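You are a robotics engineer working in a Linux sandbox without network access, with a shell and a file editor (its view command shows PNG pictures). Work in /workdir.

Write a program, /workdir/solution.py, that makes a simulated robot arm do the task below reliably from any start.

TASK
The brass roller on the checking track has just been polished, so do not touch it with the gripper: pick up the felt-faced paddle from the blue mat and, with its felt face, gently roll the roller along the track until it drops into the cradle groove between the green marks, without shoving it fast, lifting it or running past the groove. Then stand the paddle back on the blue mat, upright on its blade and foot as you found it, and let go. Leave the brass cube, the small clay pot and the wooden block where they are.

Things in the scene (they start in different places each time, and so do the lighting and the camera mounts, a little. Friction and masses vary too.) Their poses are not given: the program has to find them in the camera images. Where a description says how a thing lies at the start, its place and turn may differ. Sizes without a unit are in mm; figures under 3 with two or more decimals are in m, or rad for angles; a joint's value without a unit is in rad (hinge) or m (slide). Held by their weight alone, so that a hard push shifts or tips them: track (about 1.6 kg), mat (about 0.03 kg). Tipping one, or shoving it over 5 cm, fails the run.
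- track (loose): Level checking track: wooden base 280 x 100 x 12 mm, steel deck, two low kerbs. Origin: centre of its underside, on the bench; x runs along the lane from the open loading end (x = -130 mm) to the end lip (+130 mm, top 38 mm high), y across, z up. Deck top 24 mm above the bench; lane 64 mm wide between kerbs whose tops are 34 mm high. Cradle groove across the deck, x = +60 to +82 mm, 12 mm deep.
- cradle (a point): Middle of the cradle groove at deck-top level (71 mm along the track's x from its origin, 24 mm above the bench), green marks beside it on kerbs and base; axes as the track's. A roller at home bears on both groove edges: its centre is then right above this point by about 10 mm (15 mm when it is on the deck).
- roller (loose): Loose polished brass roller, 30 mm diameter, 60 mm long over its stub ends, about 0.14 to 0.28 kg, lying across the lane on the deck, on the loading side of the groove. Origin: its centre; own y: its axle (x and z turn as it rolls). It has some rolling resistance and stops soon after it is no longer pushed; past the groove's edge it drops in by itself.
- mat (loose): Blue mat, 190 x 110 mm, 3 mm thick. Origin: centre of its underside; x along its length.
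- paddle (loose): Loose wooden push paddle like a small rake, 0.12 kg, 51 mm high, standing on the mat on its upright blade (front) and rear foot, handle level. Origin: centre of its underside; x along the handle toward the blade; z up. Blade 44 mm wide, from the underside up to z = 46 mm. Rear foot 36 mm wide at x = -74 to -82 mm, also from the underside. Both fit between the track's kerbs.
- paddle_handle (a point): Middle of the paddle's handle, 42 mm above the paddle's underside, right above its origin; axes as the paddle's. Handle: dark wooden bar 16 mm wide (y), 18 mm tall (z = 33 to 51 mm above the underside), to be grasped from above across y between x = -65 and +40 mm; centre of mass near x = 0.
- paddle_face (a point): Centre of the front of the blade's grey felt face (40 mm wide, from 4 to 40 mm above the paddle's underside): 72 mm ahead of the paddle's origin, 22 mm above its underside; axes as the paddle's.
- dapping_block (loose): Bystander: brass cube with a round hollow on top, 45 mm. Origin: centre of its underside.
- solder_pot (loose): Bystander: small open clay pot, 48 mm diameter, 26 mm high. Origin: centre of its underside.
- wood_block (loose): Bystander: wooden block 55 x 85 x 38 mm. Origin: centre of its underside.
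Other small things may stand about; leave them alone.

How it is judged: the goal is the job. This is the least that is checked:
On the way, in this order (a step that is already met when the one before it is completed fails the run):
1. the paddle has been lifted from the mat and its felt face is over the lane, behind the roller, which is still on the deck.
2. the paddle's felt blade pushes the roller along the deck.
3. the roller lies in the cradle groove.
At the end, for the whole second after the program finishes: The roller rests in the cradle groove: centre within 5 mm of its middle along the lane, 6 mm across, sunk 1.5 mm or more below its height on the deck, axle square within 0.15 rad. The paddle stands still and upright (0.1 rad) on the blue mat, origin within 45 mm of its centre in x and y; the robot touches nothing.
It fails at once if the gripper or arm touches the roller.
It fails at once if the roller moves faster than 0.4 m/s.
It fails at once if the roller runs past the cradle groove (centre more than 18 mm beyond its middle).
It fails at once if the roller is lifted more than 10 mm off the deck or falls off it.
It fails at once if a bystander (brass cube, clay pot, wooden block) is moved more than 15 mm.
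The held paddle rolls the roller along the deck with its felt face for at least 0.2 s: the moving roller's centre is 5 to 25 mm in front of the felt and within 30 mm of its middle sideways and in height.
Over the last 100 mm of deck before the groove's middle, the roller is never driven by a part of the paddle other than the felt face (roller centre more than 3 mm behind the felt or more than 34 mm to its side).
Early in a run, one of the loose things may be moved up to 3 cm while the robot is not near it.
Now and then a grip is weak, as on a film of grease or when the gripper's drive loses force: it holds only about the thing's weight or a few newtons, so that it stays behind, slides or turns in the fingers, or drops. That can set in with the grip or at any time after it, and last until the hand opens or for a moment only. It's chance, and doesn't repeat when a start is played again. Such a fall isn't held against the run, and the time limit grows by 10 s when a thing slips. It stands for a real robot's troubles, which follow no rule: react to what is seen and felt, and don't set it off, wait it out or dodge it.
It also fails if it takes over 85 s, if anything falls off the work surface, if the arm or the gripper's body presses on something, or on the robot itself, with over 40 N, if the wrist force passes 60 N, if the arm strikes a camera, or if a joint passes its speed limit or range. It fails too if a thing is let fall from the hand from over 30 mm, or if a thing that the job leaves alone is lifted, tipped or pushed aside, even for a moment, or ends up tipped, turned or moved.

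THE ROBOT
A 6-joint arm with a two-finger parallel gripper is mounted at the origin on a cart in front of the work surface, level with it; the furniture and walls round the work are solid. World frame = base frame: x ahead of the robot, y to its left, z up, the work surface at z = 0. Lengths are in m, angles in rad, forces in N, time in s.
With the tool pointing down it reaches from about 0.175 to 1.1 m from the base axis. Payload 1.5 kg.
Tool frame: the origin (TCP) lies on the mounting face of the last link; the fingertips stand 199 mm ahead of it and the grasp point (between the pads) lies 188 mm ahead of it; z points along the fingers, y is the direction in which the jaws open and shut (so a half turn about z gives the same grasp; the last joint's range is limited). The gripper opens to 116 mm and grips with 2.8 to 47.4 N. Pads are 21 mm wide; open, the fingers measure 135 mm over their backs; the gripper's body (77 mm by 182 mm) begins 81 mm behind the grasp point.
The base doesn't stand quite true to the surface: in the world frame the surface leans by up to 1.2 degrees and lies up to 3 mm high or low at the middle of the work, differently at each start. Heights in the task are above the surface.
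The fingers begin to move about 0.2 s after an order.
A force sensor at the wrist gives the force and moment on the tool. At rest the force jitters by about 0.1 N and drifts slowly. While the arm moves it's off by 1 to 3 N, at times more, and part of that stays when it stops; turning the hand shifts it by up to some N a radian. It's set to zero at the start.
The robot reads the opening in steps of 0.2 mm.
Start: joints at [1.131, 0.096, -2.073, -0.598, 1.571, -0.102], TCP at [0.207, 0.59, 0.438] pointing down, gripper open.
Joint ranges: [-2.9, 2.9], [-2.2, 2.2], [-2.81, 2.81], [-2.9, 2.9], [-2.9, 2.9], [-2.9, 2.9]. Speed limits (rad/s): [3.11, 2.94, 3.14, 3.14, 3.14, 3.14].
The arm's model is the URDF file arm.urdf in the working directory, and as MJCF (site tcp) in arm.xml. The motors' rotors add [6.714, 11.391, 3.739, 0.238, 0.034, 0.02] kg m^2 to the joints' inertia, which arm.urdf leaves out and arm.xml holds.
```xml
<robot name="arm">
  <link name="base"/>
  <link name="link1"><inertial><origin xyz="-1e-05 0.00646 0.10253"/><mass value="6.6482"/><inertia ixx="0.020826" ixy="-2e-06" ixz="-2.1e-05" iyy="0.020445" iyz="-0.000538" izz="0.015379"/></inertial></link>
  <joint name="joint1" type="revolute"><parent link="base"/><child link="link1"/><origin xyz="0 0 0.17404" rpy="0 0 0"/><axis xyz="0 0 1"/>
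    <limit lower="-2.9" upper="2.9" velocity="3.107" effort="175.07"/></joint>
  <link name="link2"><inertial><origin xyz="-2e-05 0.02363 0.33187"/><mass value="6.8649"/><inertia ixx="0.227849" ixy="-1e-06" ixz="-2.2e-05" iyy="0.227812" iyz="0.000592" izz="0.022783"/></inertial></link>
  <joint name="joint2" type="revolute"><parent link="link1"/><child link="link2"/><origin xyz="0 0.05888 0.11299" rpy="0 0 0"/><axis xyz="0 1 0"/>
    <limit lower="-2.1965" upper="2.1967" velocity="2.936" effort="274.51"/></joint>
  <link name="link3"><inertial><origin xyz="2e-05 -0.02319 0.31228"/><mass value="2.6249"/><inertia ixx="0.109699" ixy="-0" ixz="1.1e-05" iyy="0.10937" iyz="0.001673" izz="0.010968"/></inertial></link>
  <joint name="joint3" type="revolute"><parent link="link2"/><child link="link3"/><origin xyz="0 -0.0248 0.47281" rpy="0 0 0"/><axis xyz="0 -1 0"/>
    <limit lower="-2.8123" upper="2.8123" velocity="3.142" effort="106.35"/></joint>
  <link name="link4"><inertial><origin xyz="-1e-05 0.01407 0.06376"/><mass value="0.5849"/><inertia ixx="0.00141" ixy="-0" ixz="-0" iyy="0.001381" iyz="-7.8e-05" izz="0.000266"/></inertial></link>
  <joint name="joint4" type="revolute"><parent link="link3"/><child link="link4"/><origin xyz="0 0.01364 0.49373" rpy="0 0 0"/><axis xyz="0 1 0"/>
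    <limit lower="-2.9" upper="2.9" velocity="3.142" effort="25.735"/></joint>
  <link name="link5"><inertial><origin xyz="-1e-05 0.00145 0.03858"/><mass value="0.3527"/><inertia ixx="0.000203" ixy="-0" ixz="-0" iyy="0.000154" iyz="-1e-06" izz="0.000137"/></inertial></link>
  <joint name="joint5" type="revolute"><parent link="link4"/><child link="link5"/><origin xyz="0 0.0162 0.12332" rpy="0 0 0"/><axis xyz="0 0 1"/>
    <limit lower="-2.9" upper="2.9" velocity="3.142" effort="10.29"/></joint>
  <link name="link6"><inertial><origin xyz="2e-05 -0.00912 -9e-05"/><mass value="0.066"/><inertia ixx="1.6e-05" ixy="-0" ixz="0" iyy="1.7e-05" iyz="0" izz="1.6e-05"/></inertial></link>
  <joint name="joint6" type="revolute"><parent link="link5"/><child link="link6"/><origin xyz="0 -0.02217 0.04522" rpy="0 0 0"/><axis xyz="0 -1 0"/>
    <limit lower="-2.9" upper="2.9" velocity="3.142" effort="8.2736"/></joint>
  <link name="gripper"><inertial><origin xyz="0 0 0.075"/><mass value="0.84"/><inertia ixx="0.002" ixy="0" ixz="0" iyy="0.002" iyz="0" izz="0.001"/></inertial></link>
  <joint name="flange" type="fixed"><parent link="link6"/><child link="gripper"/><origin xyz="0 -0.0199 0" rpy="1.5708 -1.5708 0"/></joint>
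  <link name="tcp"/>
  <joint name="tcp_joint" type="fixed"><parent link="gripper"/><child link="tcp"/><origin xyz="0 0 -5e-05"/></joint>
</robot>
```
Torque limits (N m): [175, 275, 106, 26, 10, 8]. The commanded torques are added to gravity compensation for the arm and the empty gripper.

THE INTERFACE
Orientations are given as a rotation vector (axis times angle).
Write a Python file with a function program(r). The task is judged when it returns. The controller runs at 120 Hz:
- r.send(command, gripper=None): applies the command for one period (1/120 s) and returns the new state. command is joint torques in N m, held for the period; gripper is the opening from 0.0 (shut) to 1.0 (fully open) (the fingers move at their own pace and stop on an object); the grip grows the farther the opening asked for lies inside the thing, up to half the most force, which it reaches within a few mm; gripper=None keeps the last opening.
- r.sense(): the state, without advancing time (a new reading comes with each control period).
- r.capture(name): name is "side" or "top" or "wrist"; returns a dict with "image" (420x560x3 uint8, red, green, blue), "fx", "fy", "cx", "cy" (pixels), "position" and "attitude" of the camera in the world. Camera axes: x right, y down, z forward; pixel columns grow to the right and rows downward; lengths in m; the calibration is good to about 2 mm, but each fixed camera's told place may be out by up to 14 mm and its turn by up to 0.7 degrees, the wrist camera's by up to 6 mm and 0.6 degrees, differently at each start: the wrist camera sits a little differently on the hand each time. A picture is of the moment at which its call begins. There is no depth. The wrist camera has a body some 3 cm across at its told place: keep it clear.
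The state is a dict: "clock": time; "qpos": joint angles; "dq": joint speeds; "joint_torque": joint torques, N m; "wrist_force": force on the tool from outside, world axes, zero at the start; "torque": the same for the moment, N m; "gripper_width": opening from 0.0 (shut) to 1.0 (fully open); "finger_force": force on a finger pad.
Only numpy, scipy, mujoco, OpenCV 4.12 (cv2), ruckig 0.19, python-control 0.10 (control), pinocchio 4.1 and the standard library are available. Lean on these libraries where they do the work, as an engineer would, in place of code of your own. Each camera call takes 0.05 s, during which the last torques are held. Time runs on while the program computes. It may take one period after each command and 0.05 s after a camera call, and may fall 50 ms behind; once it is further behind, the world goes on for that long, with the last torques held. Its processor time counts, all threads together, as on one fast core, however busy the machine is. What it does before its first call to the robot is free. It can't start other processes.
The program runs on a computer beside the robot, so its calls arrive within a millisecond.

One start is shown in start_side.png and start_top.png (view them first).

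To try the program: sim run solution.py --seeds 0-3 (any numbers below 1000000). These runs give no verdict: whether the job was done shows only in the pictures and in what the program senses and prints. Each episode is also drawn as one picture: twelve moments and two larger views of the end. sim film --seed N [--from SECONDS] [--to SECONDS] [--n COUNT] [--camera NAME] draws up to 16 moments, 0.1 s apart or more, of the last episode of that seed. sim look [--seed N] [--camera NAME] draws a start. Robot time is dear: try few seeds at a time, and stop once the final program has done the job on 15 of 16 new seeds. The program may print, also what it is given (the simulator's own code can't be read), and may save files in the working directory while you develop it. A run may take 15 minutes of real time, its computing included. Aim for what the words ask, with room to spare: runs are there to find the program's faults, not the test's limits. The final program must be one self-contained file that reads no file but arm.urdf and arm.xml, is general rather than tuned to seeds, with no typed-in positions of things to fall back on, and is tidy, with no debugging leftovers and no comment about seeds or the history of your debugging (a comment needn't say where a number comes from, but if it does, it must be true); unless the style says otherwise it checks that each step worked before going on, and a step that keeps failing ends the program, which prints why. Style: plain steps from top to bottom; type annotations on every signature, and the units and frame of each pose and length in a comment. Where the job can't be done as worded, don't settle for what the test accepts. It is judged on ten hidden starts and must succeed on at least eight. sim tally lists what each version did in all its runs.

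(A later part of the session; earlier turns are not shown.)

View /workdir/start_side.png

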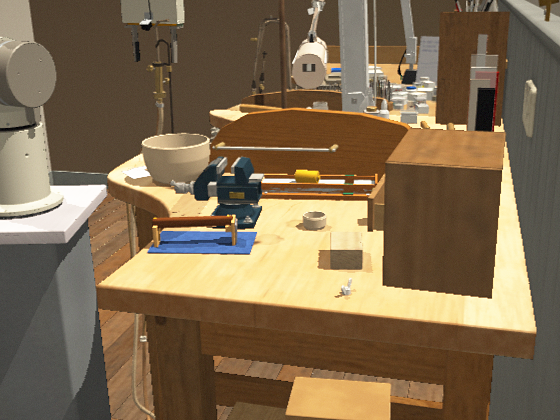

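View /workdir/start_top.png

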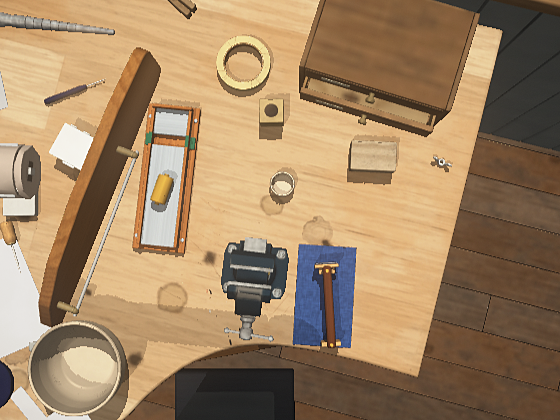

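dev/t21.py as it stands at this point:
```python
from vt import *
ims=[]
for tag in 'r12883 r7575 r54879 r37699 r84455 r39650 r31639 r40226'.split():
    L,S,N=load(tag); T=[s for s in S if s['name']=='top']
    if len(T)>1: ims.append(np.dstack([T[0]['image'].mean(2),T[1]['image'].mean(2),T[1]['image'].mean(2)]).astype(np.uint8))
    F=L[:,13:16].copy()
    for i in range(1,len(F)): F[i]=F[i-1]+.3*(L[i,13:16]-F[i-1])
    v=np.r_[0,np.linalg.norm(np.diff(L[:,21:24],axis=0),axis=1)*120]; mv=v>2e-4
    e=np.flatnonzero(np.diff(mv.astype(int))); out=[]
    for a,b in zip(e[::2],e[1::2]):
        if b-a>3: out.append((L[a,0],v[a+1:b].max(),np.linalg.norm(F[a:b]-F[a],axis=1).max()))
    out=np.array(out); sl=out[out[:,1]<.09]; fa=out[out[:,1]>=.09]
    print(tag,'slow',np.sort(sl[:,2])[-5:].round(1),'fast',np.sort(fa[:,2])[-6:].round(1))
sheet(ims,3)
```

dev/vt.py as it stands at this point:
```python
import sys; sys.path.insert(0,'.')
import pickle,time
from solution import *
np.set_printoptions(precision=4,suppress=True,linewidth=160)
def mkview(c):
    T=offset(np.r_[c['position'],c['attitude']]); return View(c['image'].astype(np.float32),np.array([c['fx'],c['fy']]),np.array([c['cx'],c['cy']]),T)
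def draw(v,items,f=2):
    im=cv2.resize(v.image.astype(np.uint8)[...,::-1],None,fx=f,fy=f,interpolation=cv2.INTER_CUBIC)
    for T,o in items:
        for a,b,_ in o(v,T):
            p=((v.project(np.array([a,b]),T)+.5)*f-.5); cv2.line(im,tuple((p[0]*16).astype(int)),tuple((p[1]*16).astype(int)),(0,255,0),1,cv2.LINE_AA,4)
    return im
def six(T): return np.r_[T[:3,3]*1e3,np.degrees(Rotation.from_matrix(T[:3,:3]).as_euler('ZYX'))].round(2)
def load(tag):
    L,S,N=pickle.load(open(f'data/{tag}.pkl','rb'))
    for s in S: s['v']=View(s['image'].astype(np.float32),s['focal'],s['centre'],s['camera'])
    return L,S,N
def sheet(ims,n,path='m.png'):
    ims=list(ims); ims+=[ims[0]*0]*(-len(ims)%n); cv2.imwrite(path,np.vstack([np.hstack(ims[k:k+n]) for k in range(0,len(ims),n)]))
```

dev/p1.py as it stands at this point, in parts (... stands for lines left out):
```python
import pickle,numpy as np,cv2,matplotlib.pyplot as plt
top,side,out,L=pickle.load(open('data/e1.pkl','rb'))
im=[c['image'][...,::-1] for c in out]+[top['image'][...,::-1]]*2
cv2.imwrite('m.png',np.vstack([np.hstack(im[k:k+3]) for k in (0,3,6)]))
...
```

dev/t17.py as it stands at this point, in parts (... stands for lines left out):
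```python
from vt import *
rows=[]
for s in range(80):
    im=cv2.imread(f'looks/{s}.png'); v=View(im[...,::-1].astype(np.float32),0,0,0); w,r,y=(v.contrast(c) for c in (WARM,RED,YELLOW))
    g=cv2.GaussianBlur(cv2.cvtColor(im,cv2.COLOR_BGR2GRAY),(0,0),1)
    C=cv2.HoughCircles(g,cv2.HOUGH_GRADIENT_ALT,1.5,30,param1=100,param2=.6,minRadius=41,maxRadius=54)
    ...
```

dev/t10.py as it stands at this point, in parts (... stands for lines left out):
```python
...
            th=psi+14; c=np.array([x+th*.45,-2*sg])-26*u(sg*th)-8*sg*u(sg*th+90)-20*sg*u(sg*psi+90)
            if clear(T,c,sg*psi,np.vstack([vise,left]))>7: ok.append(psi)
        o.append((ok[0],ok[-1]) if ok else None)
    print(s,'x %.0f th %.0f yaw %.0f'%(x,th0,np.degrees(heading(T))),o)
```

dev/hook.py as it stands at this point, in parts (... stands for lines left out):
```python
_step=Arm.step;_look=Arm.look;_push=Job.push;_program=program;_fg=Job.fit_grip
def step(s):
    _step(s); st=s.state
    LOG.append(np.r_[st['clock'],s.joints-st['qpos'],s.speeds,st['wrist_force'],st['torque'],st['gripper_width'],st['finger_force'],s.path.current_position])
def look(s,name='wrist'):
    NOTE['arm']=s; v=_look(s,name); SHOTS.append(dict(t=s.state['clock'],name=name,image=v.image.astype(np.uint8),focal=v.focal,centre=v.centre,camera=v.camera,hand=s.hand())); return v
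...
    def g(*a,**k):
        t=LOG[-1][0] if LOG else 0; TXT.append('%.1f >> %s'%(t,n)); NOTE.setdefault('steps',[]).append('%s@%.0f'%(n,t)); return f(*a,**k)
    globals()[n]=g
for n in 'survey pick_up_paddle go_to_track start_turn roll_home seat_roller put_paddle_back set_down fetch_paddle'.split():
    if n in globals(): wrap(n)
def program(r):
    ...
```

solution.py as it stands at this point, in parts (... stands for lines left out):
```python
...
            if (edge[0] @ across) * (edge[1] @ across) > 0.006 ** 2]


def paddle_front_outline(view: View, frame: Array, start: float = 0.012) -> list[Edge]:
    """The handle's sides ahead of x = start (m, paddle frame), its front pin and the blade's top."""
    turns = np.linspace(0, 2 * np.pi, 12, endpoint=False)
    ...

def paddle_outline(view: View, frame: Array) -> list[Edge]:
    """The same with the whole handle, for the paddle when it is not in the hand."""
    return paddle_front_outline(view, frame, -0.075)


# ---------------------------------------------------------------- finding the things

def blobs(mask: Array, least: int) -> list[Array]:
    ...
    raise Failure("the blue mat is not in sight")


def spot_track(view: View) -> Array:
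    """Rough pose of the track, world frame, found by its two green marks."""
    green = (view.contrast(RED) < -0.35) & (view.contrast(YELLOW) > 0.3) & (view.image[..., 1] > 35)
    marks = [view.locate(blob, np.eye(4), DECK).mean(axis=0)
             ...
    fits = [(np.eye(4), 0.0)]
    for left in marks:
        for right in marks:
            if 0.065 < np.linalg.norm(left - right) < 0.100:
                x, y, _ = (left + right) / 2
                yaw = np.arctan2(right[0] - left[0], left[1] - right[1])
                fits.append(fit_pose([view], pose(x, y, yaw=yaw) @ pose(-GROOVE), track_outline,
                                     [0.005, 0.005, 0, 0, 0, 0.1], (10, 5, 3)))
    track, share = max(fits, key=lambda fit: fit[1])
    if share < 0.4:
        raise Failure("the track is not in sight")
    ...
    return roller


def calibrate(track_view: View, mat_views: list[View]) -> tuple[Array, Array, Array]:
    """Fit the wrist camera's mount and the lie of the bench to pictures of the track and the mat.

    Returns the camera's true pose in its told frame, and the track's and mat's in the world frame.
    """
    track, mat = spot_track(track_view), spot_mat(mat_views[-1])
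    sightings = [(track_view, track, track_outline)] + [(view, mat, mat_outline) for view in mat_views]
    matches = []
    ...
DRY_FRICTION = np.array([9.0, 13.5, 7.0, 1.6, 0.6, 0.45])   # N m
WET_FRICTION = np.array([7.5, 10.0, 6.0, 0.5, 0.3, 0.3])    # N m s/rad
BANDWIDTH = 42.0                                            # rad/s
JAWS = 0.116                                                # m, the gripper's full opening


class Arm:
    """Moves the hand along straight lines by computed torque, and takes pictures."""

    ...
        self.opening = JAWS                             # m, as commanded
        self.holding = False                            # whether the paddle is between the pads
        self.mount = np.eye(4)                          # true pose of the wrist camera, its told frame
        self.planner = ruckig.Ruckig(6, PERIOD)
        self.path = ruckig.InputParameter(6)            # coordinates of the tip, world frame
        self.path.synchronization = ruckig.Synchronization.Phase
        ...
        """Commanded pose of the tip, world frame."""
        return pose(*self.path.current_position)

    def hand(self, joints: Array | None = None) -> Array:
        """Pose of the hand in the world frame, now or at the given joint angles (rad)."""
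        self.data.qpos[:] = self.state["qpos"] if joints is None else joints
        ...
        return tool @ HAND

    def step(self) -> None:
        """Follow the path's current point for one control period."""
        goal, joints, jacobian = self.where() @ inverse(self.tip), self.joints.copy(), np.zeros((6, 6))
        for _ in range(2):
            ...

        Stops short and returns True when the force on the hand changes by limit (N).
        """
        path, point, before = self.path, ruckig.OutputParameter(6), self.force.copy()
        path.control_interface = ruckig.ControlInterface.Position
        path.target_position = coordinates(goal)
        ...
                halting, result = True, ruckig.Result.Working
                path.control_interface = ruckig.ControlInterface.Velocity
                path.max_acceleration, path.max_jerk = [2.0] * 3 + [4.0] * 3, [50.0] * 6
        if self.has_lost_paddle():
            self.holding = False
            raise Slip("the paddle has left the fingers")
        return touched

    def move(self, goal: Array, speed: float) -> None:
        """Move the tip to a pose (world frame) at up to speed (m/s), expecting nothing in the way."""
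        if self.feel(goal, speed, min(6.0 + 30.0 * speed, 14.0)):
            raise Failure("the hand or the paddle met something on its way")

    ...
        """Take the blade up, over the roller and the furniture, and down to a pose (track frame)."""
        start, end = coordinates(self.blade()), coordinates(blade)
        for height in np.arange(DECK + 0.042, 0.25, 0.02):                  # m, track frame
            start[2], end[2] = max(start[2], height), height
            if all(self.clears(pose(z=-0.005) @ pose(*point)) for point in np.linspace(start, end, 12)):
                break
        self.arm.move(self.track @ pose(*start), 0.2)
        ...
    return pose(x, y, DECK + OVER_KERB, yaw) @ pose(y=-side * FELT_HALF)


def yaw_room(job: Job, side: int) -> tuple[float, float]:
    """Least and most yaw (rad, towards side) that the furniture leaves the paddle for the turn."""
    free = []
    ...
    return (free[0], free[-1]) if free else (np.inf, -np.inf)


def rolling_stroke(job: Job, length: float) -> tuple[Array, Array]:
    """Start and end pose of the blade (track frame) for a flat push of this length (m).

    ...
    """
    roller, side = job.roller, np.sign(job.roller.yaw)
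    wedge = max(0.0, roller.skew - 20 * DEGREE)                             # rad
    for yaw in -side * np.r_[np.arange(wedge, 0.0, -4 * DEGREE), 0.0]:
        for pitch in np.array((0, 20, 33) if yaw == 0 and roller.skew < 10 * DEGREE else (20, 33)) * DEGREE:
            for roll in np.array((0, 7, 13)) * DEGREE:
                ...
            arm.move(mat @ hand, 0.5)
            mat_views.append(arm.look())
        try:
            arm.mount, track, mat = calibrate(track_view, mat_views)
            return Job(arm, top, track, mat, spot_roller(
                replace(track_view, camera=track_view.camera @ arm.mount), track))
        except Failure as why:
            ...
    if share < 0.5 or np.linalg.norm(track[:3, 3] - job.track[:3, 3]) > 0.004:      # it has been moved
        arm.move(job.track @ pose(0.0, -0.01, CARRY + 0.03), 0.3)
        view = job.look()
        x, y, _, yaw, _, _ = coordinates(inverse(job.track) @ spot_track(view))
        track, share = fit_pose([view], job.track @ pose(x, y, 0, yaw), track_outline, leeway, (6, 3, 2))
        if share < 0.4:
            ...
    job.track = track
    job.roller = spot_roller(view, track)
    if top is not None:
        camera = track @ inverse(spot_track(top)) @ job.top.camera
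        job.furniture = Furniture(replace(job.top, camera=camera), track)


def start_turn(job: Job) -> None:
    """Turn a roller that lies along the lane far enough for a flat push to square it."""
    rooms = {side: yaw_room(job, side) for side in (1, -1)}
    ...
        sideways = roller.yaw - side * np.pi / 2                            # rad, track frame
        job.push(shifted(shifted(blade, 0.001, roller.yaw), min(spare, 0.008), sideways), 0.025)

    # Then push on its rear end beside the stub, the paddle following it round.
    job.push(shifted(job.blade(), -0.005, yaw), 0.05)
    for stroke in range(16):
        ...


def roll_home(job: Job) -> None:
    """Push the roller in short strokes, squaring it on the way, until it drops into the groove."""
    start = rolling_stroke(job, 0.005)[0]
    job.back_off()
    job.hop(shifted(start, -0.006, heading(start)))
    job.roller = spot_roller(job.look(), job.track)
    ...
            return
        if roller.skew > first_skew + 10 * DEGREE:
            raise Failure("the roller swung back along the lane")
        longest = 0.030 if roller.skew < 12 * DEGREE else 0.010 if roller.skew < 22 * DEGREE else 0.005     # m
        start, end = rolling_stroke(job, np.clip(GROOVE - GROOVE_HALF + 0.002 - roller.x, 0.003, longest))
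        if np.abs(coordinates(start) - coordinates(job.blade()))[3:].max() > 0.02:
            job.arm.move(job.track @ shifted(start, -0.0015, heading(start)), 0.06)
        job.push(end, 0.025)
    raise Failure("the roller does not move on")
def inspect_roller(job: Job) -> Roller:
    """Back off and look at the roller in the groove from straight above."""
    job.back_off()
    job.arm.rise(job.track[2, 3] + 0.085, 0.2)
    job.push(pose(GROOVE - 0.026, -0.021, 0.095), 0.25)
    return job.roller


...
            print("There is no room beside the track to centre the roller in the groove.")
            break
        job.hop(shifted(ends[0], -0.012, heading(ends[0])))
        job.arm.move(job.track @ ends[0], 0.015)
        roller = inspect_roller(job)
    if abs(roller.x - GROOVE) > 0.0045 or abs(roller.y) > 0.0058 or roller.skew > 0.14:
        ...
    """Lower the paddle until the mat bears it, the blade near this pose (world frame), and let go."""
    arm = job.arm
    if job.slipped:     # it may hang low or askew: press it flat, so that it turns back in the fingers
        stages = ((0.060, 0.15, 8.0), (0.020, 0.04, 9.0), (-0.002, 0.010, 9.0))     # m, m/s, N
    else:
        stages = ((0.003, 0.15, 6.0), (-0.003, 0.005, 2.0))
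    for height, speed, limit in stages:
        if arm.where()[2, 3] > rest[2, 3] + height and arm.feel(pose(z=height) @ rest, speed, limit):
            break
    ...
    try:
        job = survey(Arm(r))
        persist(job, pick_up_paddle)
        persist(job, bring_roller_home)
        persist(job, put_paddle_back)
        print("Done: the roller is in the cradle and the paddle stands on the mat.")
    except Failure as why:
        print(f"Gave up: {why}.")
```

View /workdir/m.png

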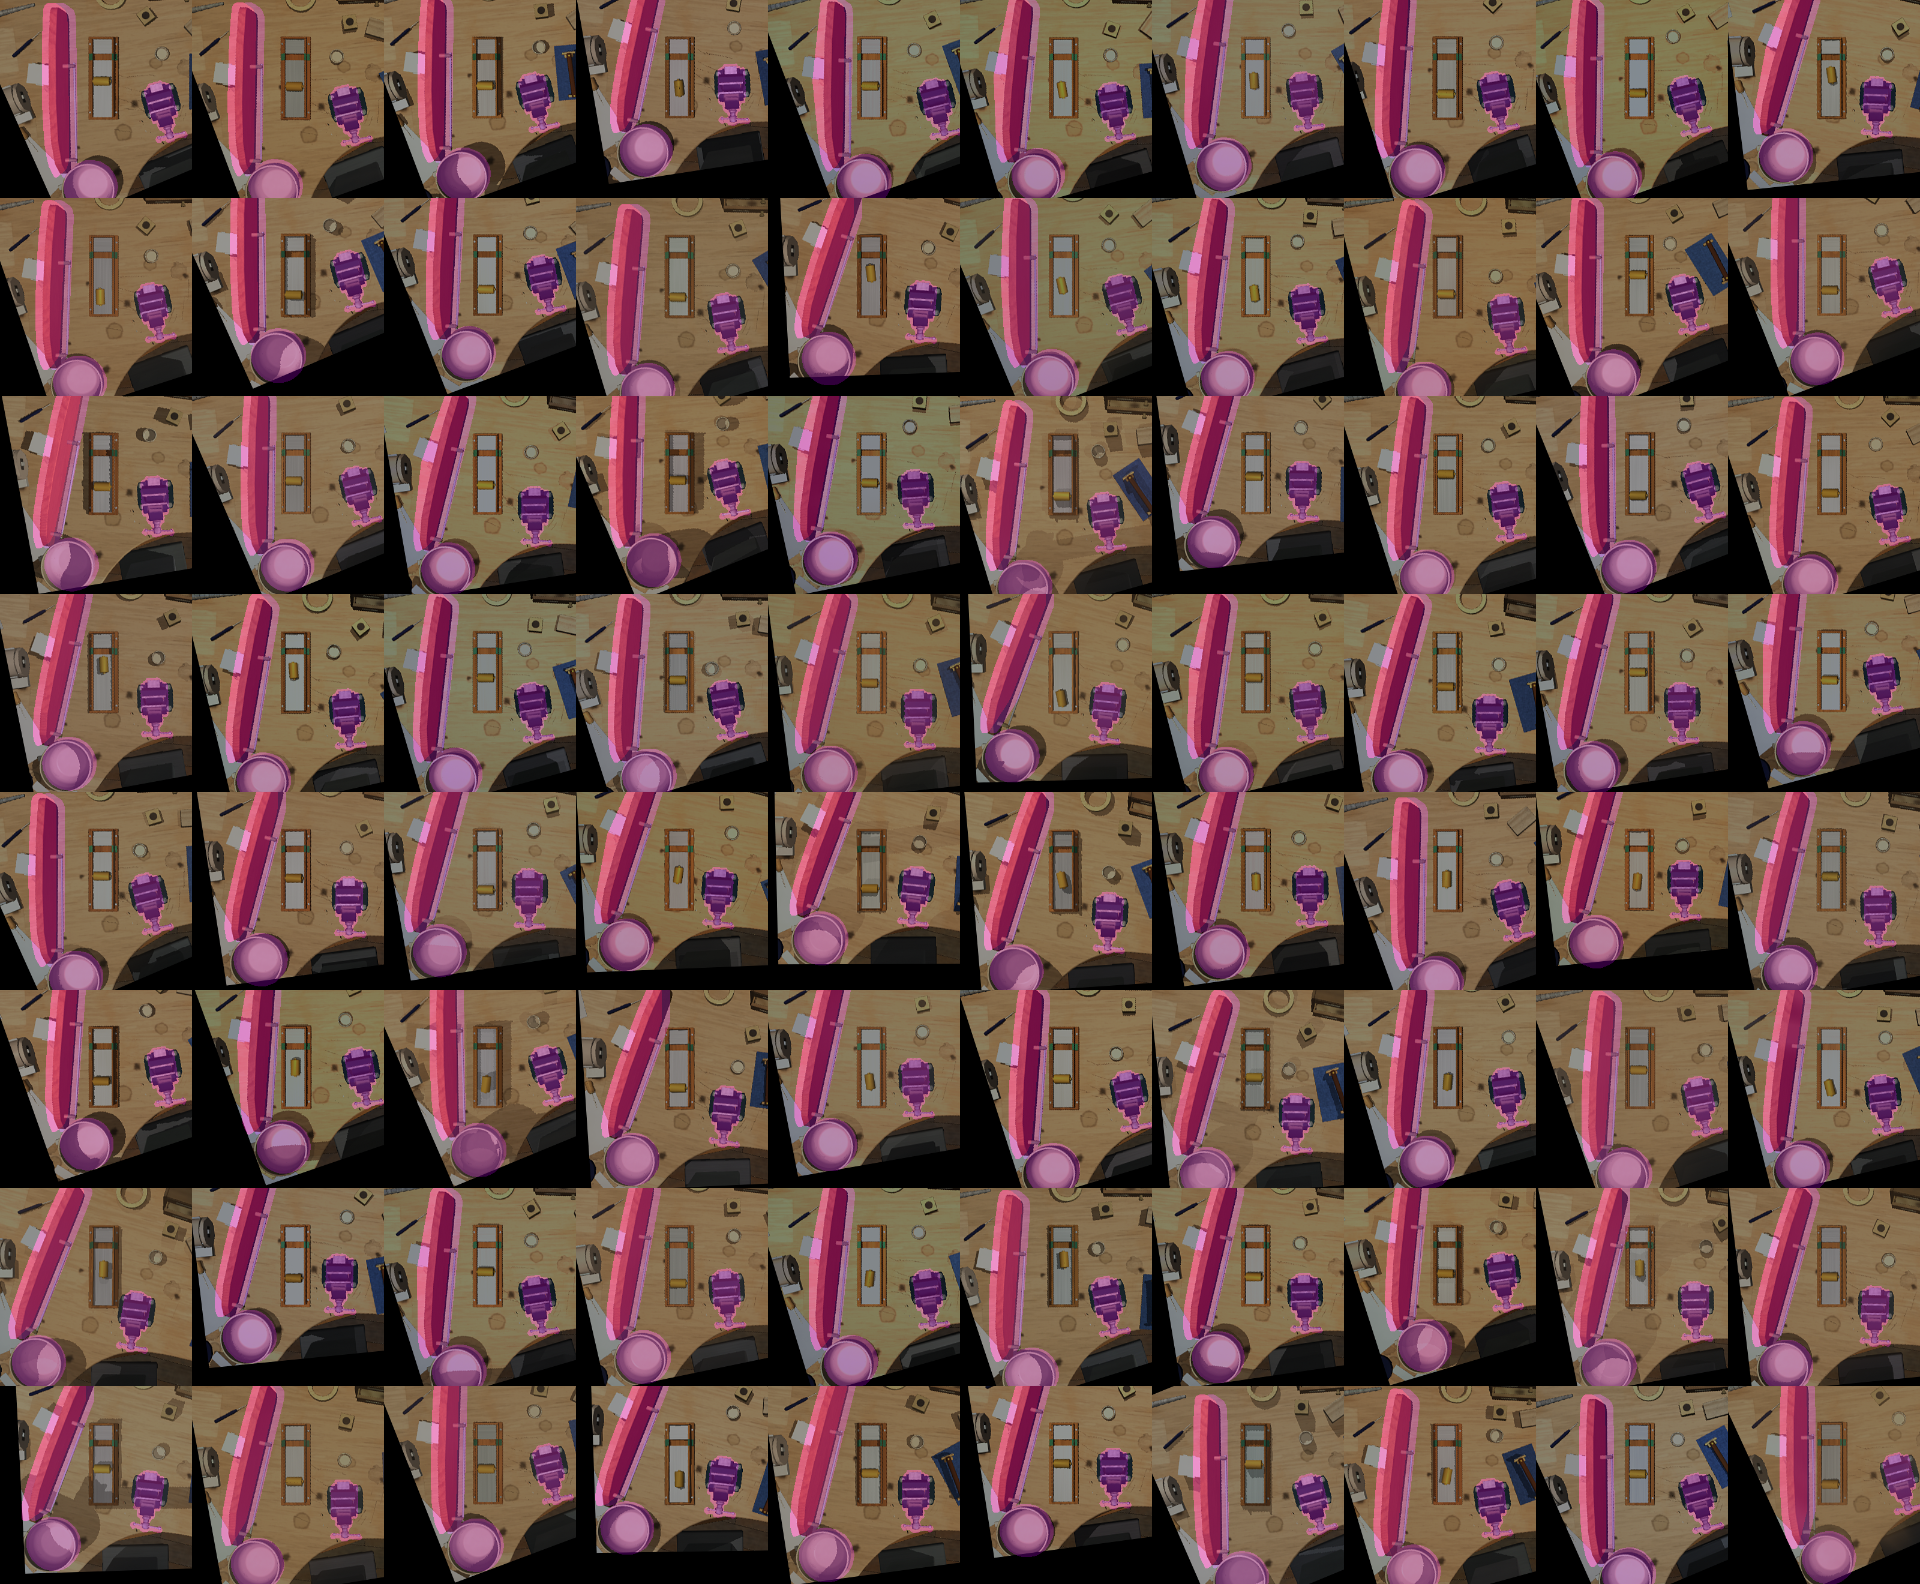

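```bash
cd /workdir && python dev/t21.py >/dev/null
```

View /workdir/m.png

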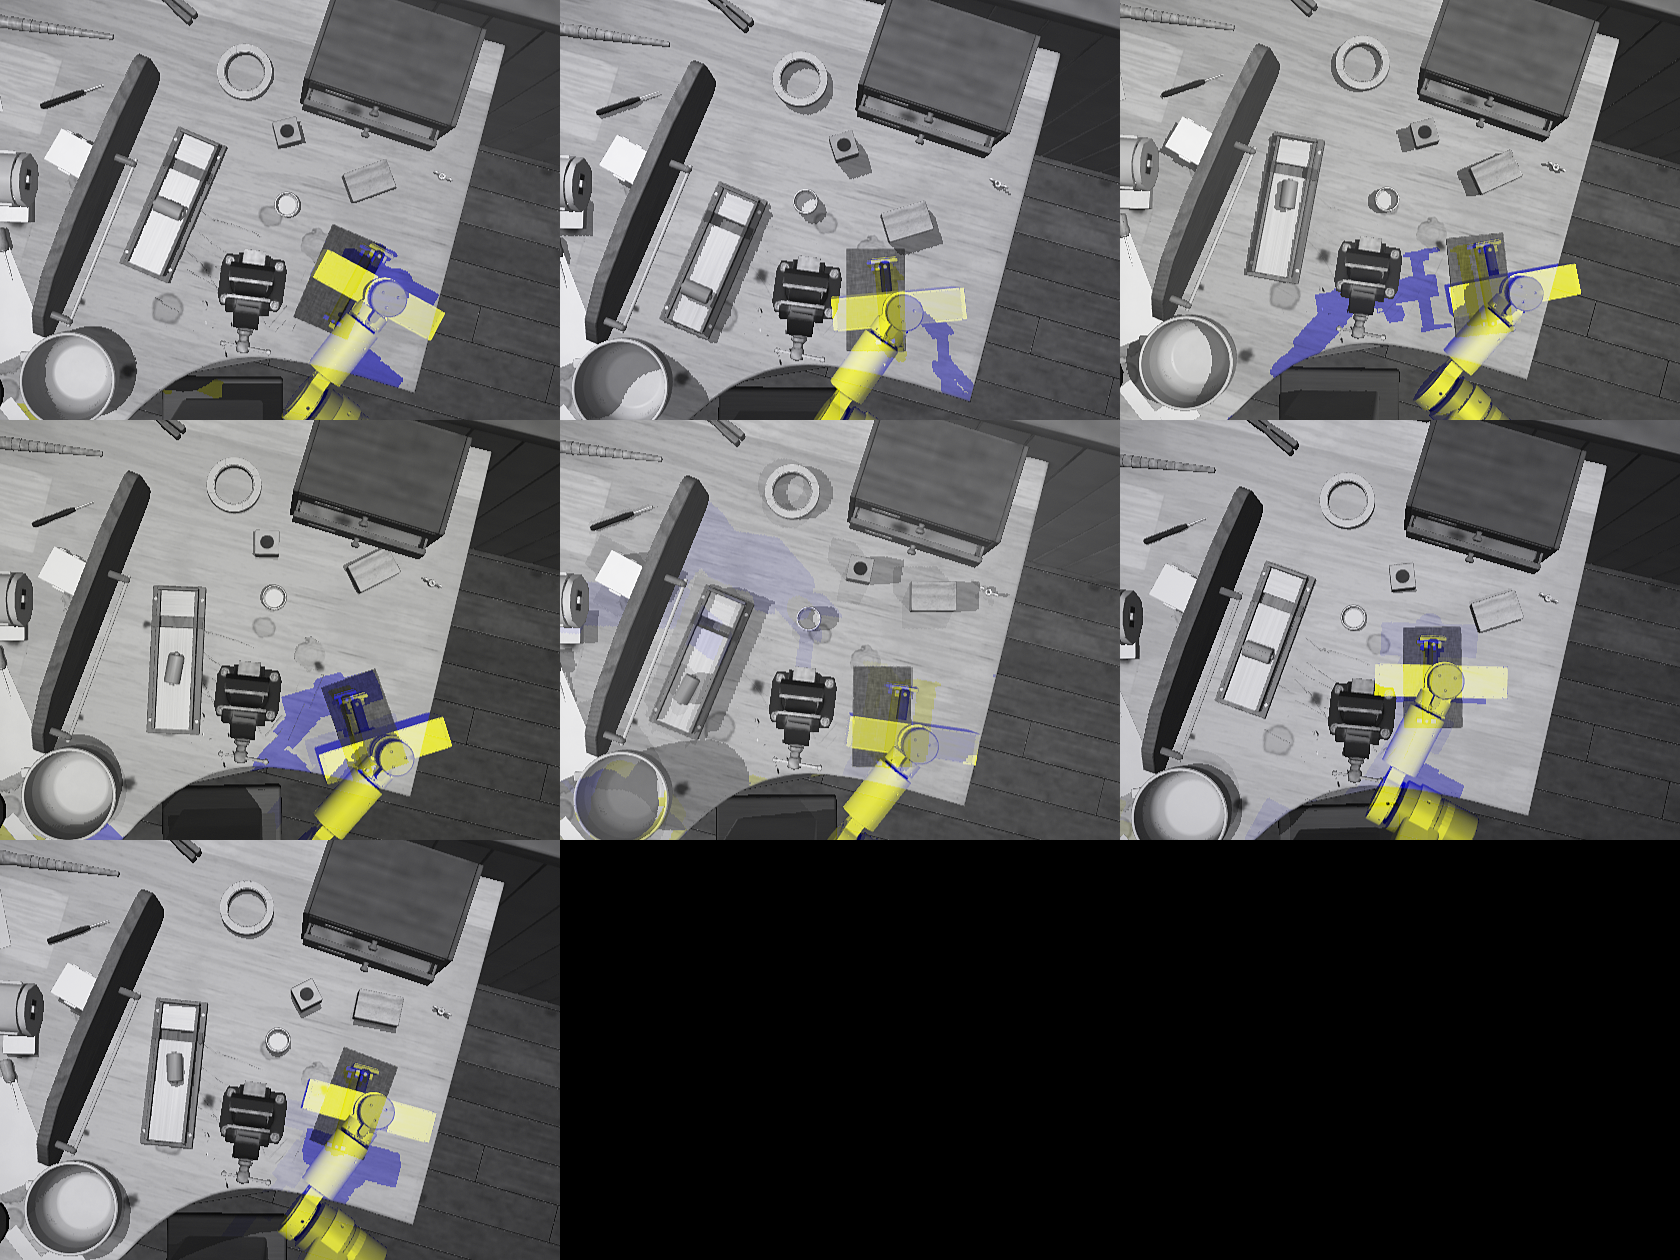

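```bash
cd /workdir && cp solution.py dev/v2.py && cat > dev/ed1.py <<'E'
s=open('solution.py').read()
def rep(a,b,n=1):
    global s
    assert s.count(a)==n,(s.count(a),a); s=s.replace(a,b)
def between(a,b,new):
    global s
    i=s.index(a); j=s.index(b,i); s=s[:i]+new+s[j:]

between('def paddle_front_outline','# ---------------------------------------------------------------- finding','''def handle_outline(view: View, frame: Array, start: float = 0.012) -> list[Edge]:
    """The handle's sides ahead of x = start (m, paddle frame), its front end and its front pin."""
    turns = np.linspace(0, 2 * np.pi, 24, endpoint=False)
    y = 0.0042 * (np.cos(turns) + np.sign(np.cos(turns + 0.1)))             # m, the rounded bar
    z = 0.042 + 0.004 * np.sin(turns) + 0.005 * np.sign(np.sin(turns + 0.1))
    bar = np.vstack([np.c_[np.full(24, x), y, z] for x in (start, 0.062)])
    pin = np.c_[0.058 + 0.0031 * np.cos(turns), 0.0031 * np.sin(turns), np.full(24, 0.0515)]
    edges = [edge for edge in silhouette(view, frame, bar, RED) if edge[0][0] != edge[1][0]]
    edges += [(pin[index - 1], pin[index], YELLOW) for index in range(24)]
    return edges + [((0.0668, -0.004, 0.048), (0.0668, 0.004, 0.048), RED)]


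def paddle_outline(view: View, frame: Array) -> list[Edge]:
    """The whole handle and the top of the blade, for the paddle when it is not in the hand."""
    front, back, top = 0.070, 0.064, 0.046                                  # m, paddle frame
    return handle_outline(view, frame, -0.075) + [((front, -0.019, top), (front, 0.019, top), WARM),
                                                  ((back, 0.021, top), (back, 0.015, top), WARM),
                                                  ((back, -0.015, top), (back, -0.021, top), WARM)]


''')
s=s.replace('paddle_front_outline','handle_outline')

rep('''def spot_track(view: View) -> Array:
    """Rough pose of the track, world frame, found by its two green marks."""''','''def spot_track(view: View, before: Array | None = None) -> Array:
    """Rough pose of the track, world frame, found by its two green marks.

    An earlier pose (world frame) settles which way round it lies when only part of it is in sight.
    """''')
rep('''            if 0.065 < np.linalg.norm(left - right) < 0.100:
                x, y, _ = (left + right) / 2
                yaw = np.arctan2(right[0] - left[0], left[1] - right[1])
''','''            x, y, _ = (left + right) / 2
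            yaw = np.arctan2(right[0] - left[0], left[1] - right[1])
            if 0.065 < np.linalg.norm(left - right) < 0.100 and (
                    before is None or np.cos(yaw - heading(before)) > 0.5):
''')
rep('''def calibrate(track_view: View, mat_views: list[View]) -> tuple[Array, Array, Array]:
    """Fit the wrist camera's mount and the lie of the bench to pictures of the track and the mat.

''','''def calibrate(track_view: View, mat_views: list[View], track: Array) -> tuple[Array, Array, Array]:
    """Fit the wrist camera's mount and the lie of the bench to pictures of the track and the mat.

    track is the track's rough pose in the world frame.
''')
rep('spot_track(track_view), spot_mat','spot_track(track_view, track), spot_mat')
rep('calibrate(track_view, mat_views)\n','calibrate(track_view, mat_views, track)\n')
rep('inverse(job.track) @ spot_track(view))','inverse(job.track) @ spot_track(view, job.track))')
rep('inverse(spot_track(top)) @','inverse(spot_track(top, track)) @')

# arm
rep('''JAWS = 0.116                                                # m, the gripper's full opening
''','''JAWS = 0.116                                                # m, the gripper's full opening
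SIDESTEP = 0.064                                            # m, from the arm's plane to the base axis
WRIST_TURN = 162 * DEGREE                                   # rad, used of the last joint's range
''')
between('        self.planner = ruckig.Ruckig(6, PERIOD)','    def hand(self','''        self.planner = ruckig.Ruckig(1, PERIOD)
        self.steer(np.eye(4))

    def steer(self, tip: Array) -> None:
        """From now on, move() places this frame (pose in the hand frame)."""
        self.tip = tip
        self.place = self.unwound(self.hand(self.joints) @ tip, np.pi)      # m and rad, as commanded

    def unwound(self, goal: Array, most: float) -> Array:
        """Coordinates of a pose of the tip (world frame), yawed at most so far (rad) from the arm."""
        place = coordinates(goal)
        x, y, _ = (goal @ inverse(self.tip))[:3, 3]                         # m, the hand, world frame
        arm = np.arctan2(y, x) - np.arcsin(SIDESTEP / np.hypot(x, y))       # rad, the first joint
        place[3] = arm + np.clip((place[3] - arm + np.pi) % (2 * np.pi) - np.pi, -most, most)
        return place

    def where(self) -> Array:
        """Commanded pose of the tip, world frame."""
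        return pose(*self.place)

''')
rep("Follow the path's current point for one control period.","Drive the tip to its commanded pose for one control period.")
between('        path, point, before = self.path','        if self.has_lost_paddle():\n            self.holding','''        start, before = self.place, self.force.copy()
        travel = self.unwound(goal, WRIST_TURN) - start                     # m and rad
        size = np.array([np.linalg.norm(travel[:3]), np.abs(travel[3:]).max()]) + 1e-4      # m, rad
        path, point = ruckig.InputParameter(1), ruckig.OutputParameter(1)   # the share of the way
        path.target_position = [1.0]
        path.max_velocity = [min([speed, min(1.5, 0.25 + 6 * speed)] / size)]
        path.max_acceleration = [min([min(1.5, 0.2 + 4 * speed), 4.0] / size)]
        path.max_jerk = [min([12.0, 40.0] / size)]
        touched, halting, result = False, False, ruckig.Result.Working
        while result == ruckig.Result.Working:
            result = self.planner.update(path, point)
            point.pass_to_input(path)
            self.place = start + point.new_position[0] * travel
            self.step()
            touched = touched or np.linalg.norm(self.force - before) > limit
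            if not halting and (touched or self.has_lost_paddle()):
                halting, result = True, ruckig.Result.Working
                path.control_interface = ruckig.ControlInterface.Velocity
                path.max_acceleration, path.max_jerk = [min([2.0, 4.0] / size)], [min(50.0 / size)]
''')
rep('min(6.0 + 30.0 * speed, 14.0)','3.5 if speed < 0.1 else 7.0 + 6.0 * speed')
rep('''            start[2], end[2] = max(start[2], height), height
''','''            start[2], end[2] = max(start[2], height), max(end[2], height)
''')

# turning
between('def yaw_room','def rolling_stroke','''def behind_stub(roller: Roller, side: int, yaw: float) -> Array:
    """Pose of the level blade (track frame), yaw in rad, with the felt on the roller's rear stub."""
    return against(roller, yaw, 0, 0, OVER_KERB, -side * 0.013)


def room_to_draw(roller: Roller, side: int) -> tuple[float, float]:
    """Distance (m) and direction (rad, track frame) for the roller to reach the kerb opposite side."""
    return (side * roller.y + LANE - RADIUS - BARREL * abs(np.sin(roller.yaw)) - 0.001,
            roller.yaw - side * np.pi / 2)


def yaw_room(job: Job, side: int) -> tuple[float, float]:
    """Least and most yaw (rad, towards side) that the furniture leaves the paddle for the turn."""
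    free = []
    for yaw in np.arange(-10, 46, 2) * DEGREE:
        turned = max(0.0, yaw - side * job.roller.yaw)                      # rad
        roller = Roller(job.roller.x + 0.025 * turned, side * min(-0.013 + 0.016 * turned, 0.0), side * yaw)
        blade = beside_stub(roller, side, side * yaw)
        if job.clears(blade) and job.clears(shifted(blade, -0.008, side * yaw)):
            free.append(yaw)
        elif free:
            break
    return (free[0], free[-1]) if free else (np.inf, -np.inf)


class Turn(NamedTuple):
    """How a roller that lies along the lane is to be turned."""
    side: int           # 1 to the left, -1 to the right
    draw_yaw: float     # rad, track frame: the blade's while it draws the roller aside
    least: float        # rad, towards side: the blade's least yaw while it turns the roller
    most: float         # rad, towards side: its greatest


def plan_turn(job: Job) -> Turn | None:
    """The turn for which there is more room, or None if the paddle's foot is hemmed in."""
    roller, rooms = job.roller, {side: yaw_room(job, side) for side in (1, -1)}
    side = max(rooms, key=lambda side: min(rooms[side][1], 28 * DEGREE) + side * 4 * DEGREE)
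    if rooms[side][0] < side * roller.yaw + 10 * DEGREE:
        for yaw in roller.yaw + side * np.array((-6, -3, -9, 0, -12, 3, 6)) * DEGREE:
            start = shifted(behind_stub(roller, side, yaw), -0.005, yaw)
            if job.clears(start) and job.clears(shifted(start, *room_to_draw(roller, side))):
                return Turn(side, yaw, *rooms[side])
    return None


''')
between('def rolling_stroke','    for yaw in -side','''def flat_stroke(job: Job, length: float, wedge: float) -> tuple[Array, Array]:
    """Start and end pose of the blade (track frame) for a flat push of this length (m).

    The blade is yawed by up to wedge (rad) towards the roller's rear end.  The paddle dips its
    nose to lift its foot over the kerbs and the bowl, and leans to keep the gripper off the backboard.
    """
    roller, side = job.roller, np.sign(job.roller.yaw)
''')
between('def start_turn','    # Then push on its rear end','''def make_room(job: Job) -> Turn:
    """Slide a roller that lies along the lane forward until there is room to turn it."""
    for stroke in range(8):
        turn = plan_turn(job)
        if turn is not None:
            return turn
        if job.roller.x > 0.0:
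            break
        start, end = flat_stroke(job, 0.012, 0.0)
        if stroke == 0:
            job.hop(shifted(start, -0.006, 0.0))
        job.push(end, 0.025)
        job.back_off()
    raise Failure("there is no room to turn the roller")


def start_turn(job: Job) -> None:
    """Turn a roller that lies along the lane far enough for a flat push to square it."""
    side, yaw, least, most = make_room(job)

    # Its front end will swing towards one kerb, so first draw it by its stub towards the other.
    job.hop(shifted(behind_stub(job.roller, side, yaw), -0.005, yaw))
    job.roller = spot_roller(job.look(), job.track)
    for _ in range(3):
        distance, direction = room_to_draw(job.roller, side)                # m, rad
        if distance < 0.003:
            break
        blade = behind_stub(job.roller, side, yaw)
        job.arm.move(job.track @ blade, 0.03)
        job.push(shifted(shifted(blade, 0.001, job.roller.yaw), min(distance, 0.008), direction), 0.025)

''')
rep('''    """Push the roller in short strokes, squaring it on the way, until it drops into the groove."""
    start = rolling_stroke(job, 0.005)[0]
''','''    """Push the roller in short strokes until it drops into the groove.

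    A skewed roller is met at 70 degrees to its axle, which wedges its rear rim against the kerb
    and turns it square.
    """
    start = flat_stroke(job, 0.005, job.roller.skew - 20 * DEGREE)[0]
''')
rep('''        longest = 0.030 if roller.skew < 12 * DEGREE else 0.010 if roller.skew < 22 * DEGREE else 0.005     # m
        start, end = rolling_stroke(job, np.clip(GROOVE - GROOVE_HALF + 0.002 - roller.x, 0.003, longest))
''','''        longest = 0.030 if roller.skew < 12 * DEGREE else 0.010 if roller.skew < 22 * DEGREE else 0.005
        length = np.clip(GROOVE - GROOVE_HALF + 0.002 - roller.x, 0.003, longest)       # m
        start, end = flat_stroke(job, length, roller.skew - 20 * DEGREE)
''')
rep('''    job.arm.rise(job.track[2, 3] + 0.085, 0.2)
    job.push(pose(GROOVE - 0.026, -0.021, 0.095), 0.25)
    return job.roller''','''    job.hop(pose(GROOVE - 0.026, -0.021, 0.095))
    job.roller = spot_roller(job.look(), job.track)
    return job.roller''')
rep('job.arm.move(job.track @ ends[0], 0.015)','job.arm.feel(job.track @ ends[0], 0.015, 3.5)')
rep('''    job.grip = job.seen_grip = inverse(arm.hand()) @ fit_pose([view], paddle, handle_outline, leeway, (5, 2))[0]
''','''    paddle = paddle @ pose(yaw=heading(inverse(paddle) @ arm.hand()))       # the pads have squared it
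    paddle, _ = fit_pose([view], paddle, handle_outline, leeway, (8, 4, 2))
    job.grip = job.seen_grip = inverse(arm.hand()) @ paddle
''')
rep('''        stages = ((0.060, 0.15, 8.0), (0.020, 0.04, 9.0), (-0.002, 0.010, 9.0))     # m, m/s, N
    else:
        stages = ((0.003, 0.15, 6.0), (-0.003, 0.005, 2.0))
    for height, speed, limit in stages:''','''        stages = [(0.060, 0.15, 8.0), (0.020, 0.04, 9.0), (0.002, 0.010, 9.0)]
    else:
        stages = [(0.003, 0.15, 6.0)]
    for height, speed, limit in stages + [(-0.003, 0.005, 2.0)]:            # m above the mat, m/s, N''')
rep('''        persist(job, bring_roller_home)
        persist(job, put_paddle_back)
''','''        try:
            persist(job, bring_roller_home)
        finally:
            persist(job, put_paddle_back)
''')
open('solution.py','w').write(s)
E
python dev/ed1.py && sed -i 's/s.path.current_position/s.place/; s/go_to_track start_turn/go_to_track make_room start_turn/' dev/hook.py
cat > dev/t22.py <<'E'
from vt import *
import solution
class R:
    def sense(s): return dict(qpos=np.array([1.131,0.096,-2.073,-0.598,1.571,-0.102]),dq=np.zeros(6),wrist_force=np.zeros(3),gripper_width=1.)
a=Arm(R())
def send(c,g): d=a.r.sense(); d['qpos']=a.joints.copy(); d['dq']=a.speeds; assert np.isfinite(c).all(); return d
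a.r.send=send
for g in (pose(.4,-.2,.2,0),pose(.4,-.2,.2,0),pose(.4,-.2,.05,3.0),pose(.4,-.2,.05,2.6),pose(.4,-.2,.05,2.4),pose(.5,.1,.2,0)):
    t=time.time(); a.move(g,.4); print(a.joints,a.place,time.time()-t)
ims=[]
for tag in 'r12883 r7575 r54879 r37699 r84455 r39650 r31639 r40226 r98534'.split():
    L,S,N=load(tag); H=[s for s in S if 'seen' in s]
    v=S[5]['v']; P=spot_paddle(v,N['mat']@pose(z=.003)) if 'mat' in N else None
    if P is None: continue
    sh0=fit_pose([v],P,paddle_outline,[.001,.001,0,0,0,.01],(2,))[1]
    P2,sh=fit_pose([S[6]['v']],P,paddle_outline,[.003,.003,0,0,0,.02],(6,3,2)); P3,sh3=fit_pose([S[7]['v']],P2,handle_outline,[.003,.003,0,0,0,.02],(8,4,2))
    print(tag,six(inverse(P)@P2)[[0,1,3]],six(inverse(P)@P3)[[0,1,3]],np.round([sh0,sh,sh3],2))
    G=inverse(S[7]['hand'])@P3; lw=[0.005,0,0.005,0,0.03,0]; G=inverse(S[7]['hand'])@fit_pose([S[7]['v']],S[7]['hand']@G,handle_outline,lw,(8,4,2))[0]; o=[]
    for s in H:
        Q,sh=fit_pose([s['v']],s['hand']@G,handle_outline,lw,(8,4,2)); g=inverse(s['hand'])@Q
        o.append((s['t'],np.linalg.norm(apply(g,(.06,0,.046))-apply(G,(.06,0,.046)))*1e3,sh))
    o=np.array(o); print('   ',o[:,1].round(1),o[:,2].min().round(2))
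    s=H[2]; P=s['hand']@G; im=draw(s['v'],[(P,paddle_outline)],3); c=(s['v'].project(np.array([[.05,0,.046]]),P)[0]*3).astype(int)
    ims.append(cv2.getRectSubPix(im,(450,350),(float(c[0]),float(c[1]))))
sheet(ims,4)
top=pickle.load(open('data/e1.pkl','rb'))[0]
for s in (3,5,6,9,10,14,15,16,30,31,35,43,45,46,47,48,51,52,54,57,59,60,64,65,68,73,77):
    c=dict(top); c['image']=cv2.imread(f'looks/{s}.png')[...,::-1]; v=mkview(c); T=spot_track(v); r=spot_roller(v,T)
    job=Job(None,v,T,T,grip=pose(z=-.045),furniture=Furniture(v,T),roller=r); n=0
    while (p:=plan_turn(job)) is None and n<8: q=six(flat_stroke(job,.012,0)[0]); job.roller=job.roller._replace(x=job.roller.x+.012); n+=1
    print(s,'x %.0f th %.0f'%(r.x*1e3,r.yaw/DEGREE),n,p and (p.side,np.degrees(p[1:]).round()),q if n else '')
E
python dev/t22.py
```

View /workdir/m.png

```text
[-0.6071 -0.2202 -2.4919 -0.7009  1.5708 -0.6071] [ 0.4 -0.2  0.2 -0.  -0.  -0. ] 0.2968733310699463
[-0.6071 -0.2202 -2.4919 -0.7009  1.5708 -0.6071] [ 0.4 -0.2  0.2 -0.   0.   0. ] 0.008147478103637695
[-0.6071  0.2391 -2.568  -1.2363  1.5708  2.6761] [ 0.4    -0.2     0.05   -3.2832  0.      0.    ] 0.2930614948272705
[-0.6071  0.2391 -2.568  -1.2363  1.5708  2.8276] [ 0.4    -0.2     0.05   -3.4347  0.      0.    ] 0.05302596092224121
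[-0.6071  0.2391 -2.568  -1.2363  1.5708 -2.8273] [ 0.4    -0.2     0.05    2.2202 -0.     -0.    ] 0.5023012161254883
[ 0.0717 -0.0656 -2.3651 -0.7288  1.5708  0.0717] [0.5 0.1 0.2 0.  0.  0. ] 0.2618575096130371
r12883 [-0.08 -0.29  0.  ] [ 0.17 -1.05  0.43] [0.94 0.86 0.7 ]
    [0.  0.1 0.2 0.1 0.1 0.1 0.2 0.2 0.3 0.4 0.5 0.5] 0.92
r7575 [ 0.11  0.06 -0.09] [-2.94 -0.42  0.38] [0.73 0.61 0.71]
    [0.1 0.2 0.4 0.3 0.3 0.7 0.5 0.2 0.4 0.2 0.4 0.4 0.5] 0.92
r54879 [-0.3  -0.46 -0.17] [-0.21 -0.52  0.42] [0.95 0.81 0.69]
    [0.  0.1 0.  0.  0.1 0.7 0.8 0.7 0.9 0.7 0.8 1.1 0.  0.2 0.2 0.1 0.1 0.1 0.1 0.4 0.1 0.1 0.2 0.2 0.1 0.  0.2 0.1 0.1 0.2 0.2 0.1] 0.67
r37699 [ 0.61 -0.64 -0.05] [-2.15 -1.2   0.74] [0.78 0.71 0.71]
    [0.1 0.  0.2 0.1 0.2 0.5 0.4 0.6 0.3 0.3 1.7 1.7 3.1 3.1 3.1 3.1 3.1 3.1 3.1 3.1 3.1 3.1 3.1 3.1 3.1 3.2 3.2 3.2 3.1 3.2 3.1 3.1 3.1 3.1 3.1 3.2 3.1 3.1 3.1
 3.1 3.1 3.1] 0.7
r84455 [-0.13 -0.14 -0.01] [ 0.07 -0.31  0.43] [1.   0.97 0.69]
    [ 0.1  0.1  0.1  0.2  0.2  0.  28.5  0.2  0.2  0.4  0.1  0.1  0.2 28.5] 0.97
r39650 [-0.08 -0.34 -0.07] [ 0.2  0.9 -0.7] [0.84 0.88 0.78]
    [0.1 0.  0.3 0.1 0.2 0.2 0.5 0.2 0.3 0.3 0.5 0.2] 0.68
r40226 [-0.2  -0.28 -0.09] [-0.07 -0.15 -0.47] [0.92 0.87 0.69]
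    [0.  0.  0.1 0.3 0.3 1.2 1.2 0.5 0.1 0.1 0.5 0.6 0.2 0.3 0.1 0.2 0.1 0.6 0.5 0.4 0.5 0.5 0.6 0.5 0.2 0.2 0.1 9.4 0.1 0.2 0.2 0.2] 0.41
r98534 [-0.38  0.09  0.25] [-0.38  0.09  0.25] [0.92 0.79 0.  ]
    [0. 0.] 0.0
Traceback (most recent call last):
  File "/workdir/dev/t22.py", line 23, in <module>
    s=H[2]; P=s['hand']@G; im=draw(s['v'],[(P,paddle_outline)],3); c=(s['v'].project(np.array([[.05,0,.046]]),P)[0]*3).astype(int)
      ~^^^
IndexError: list index out of range
```

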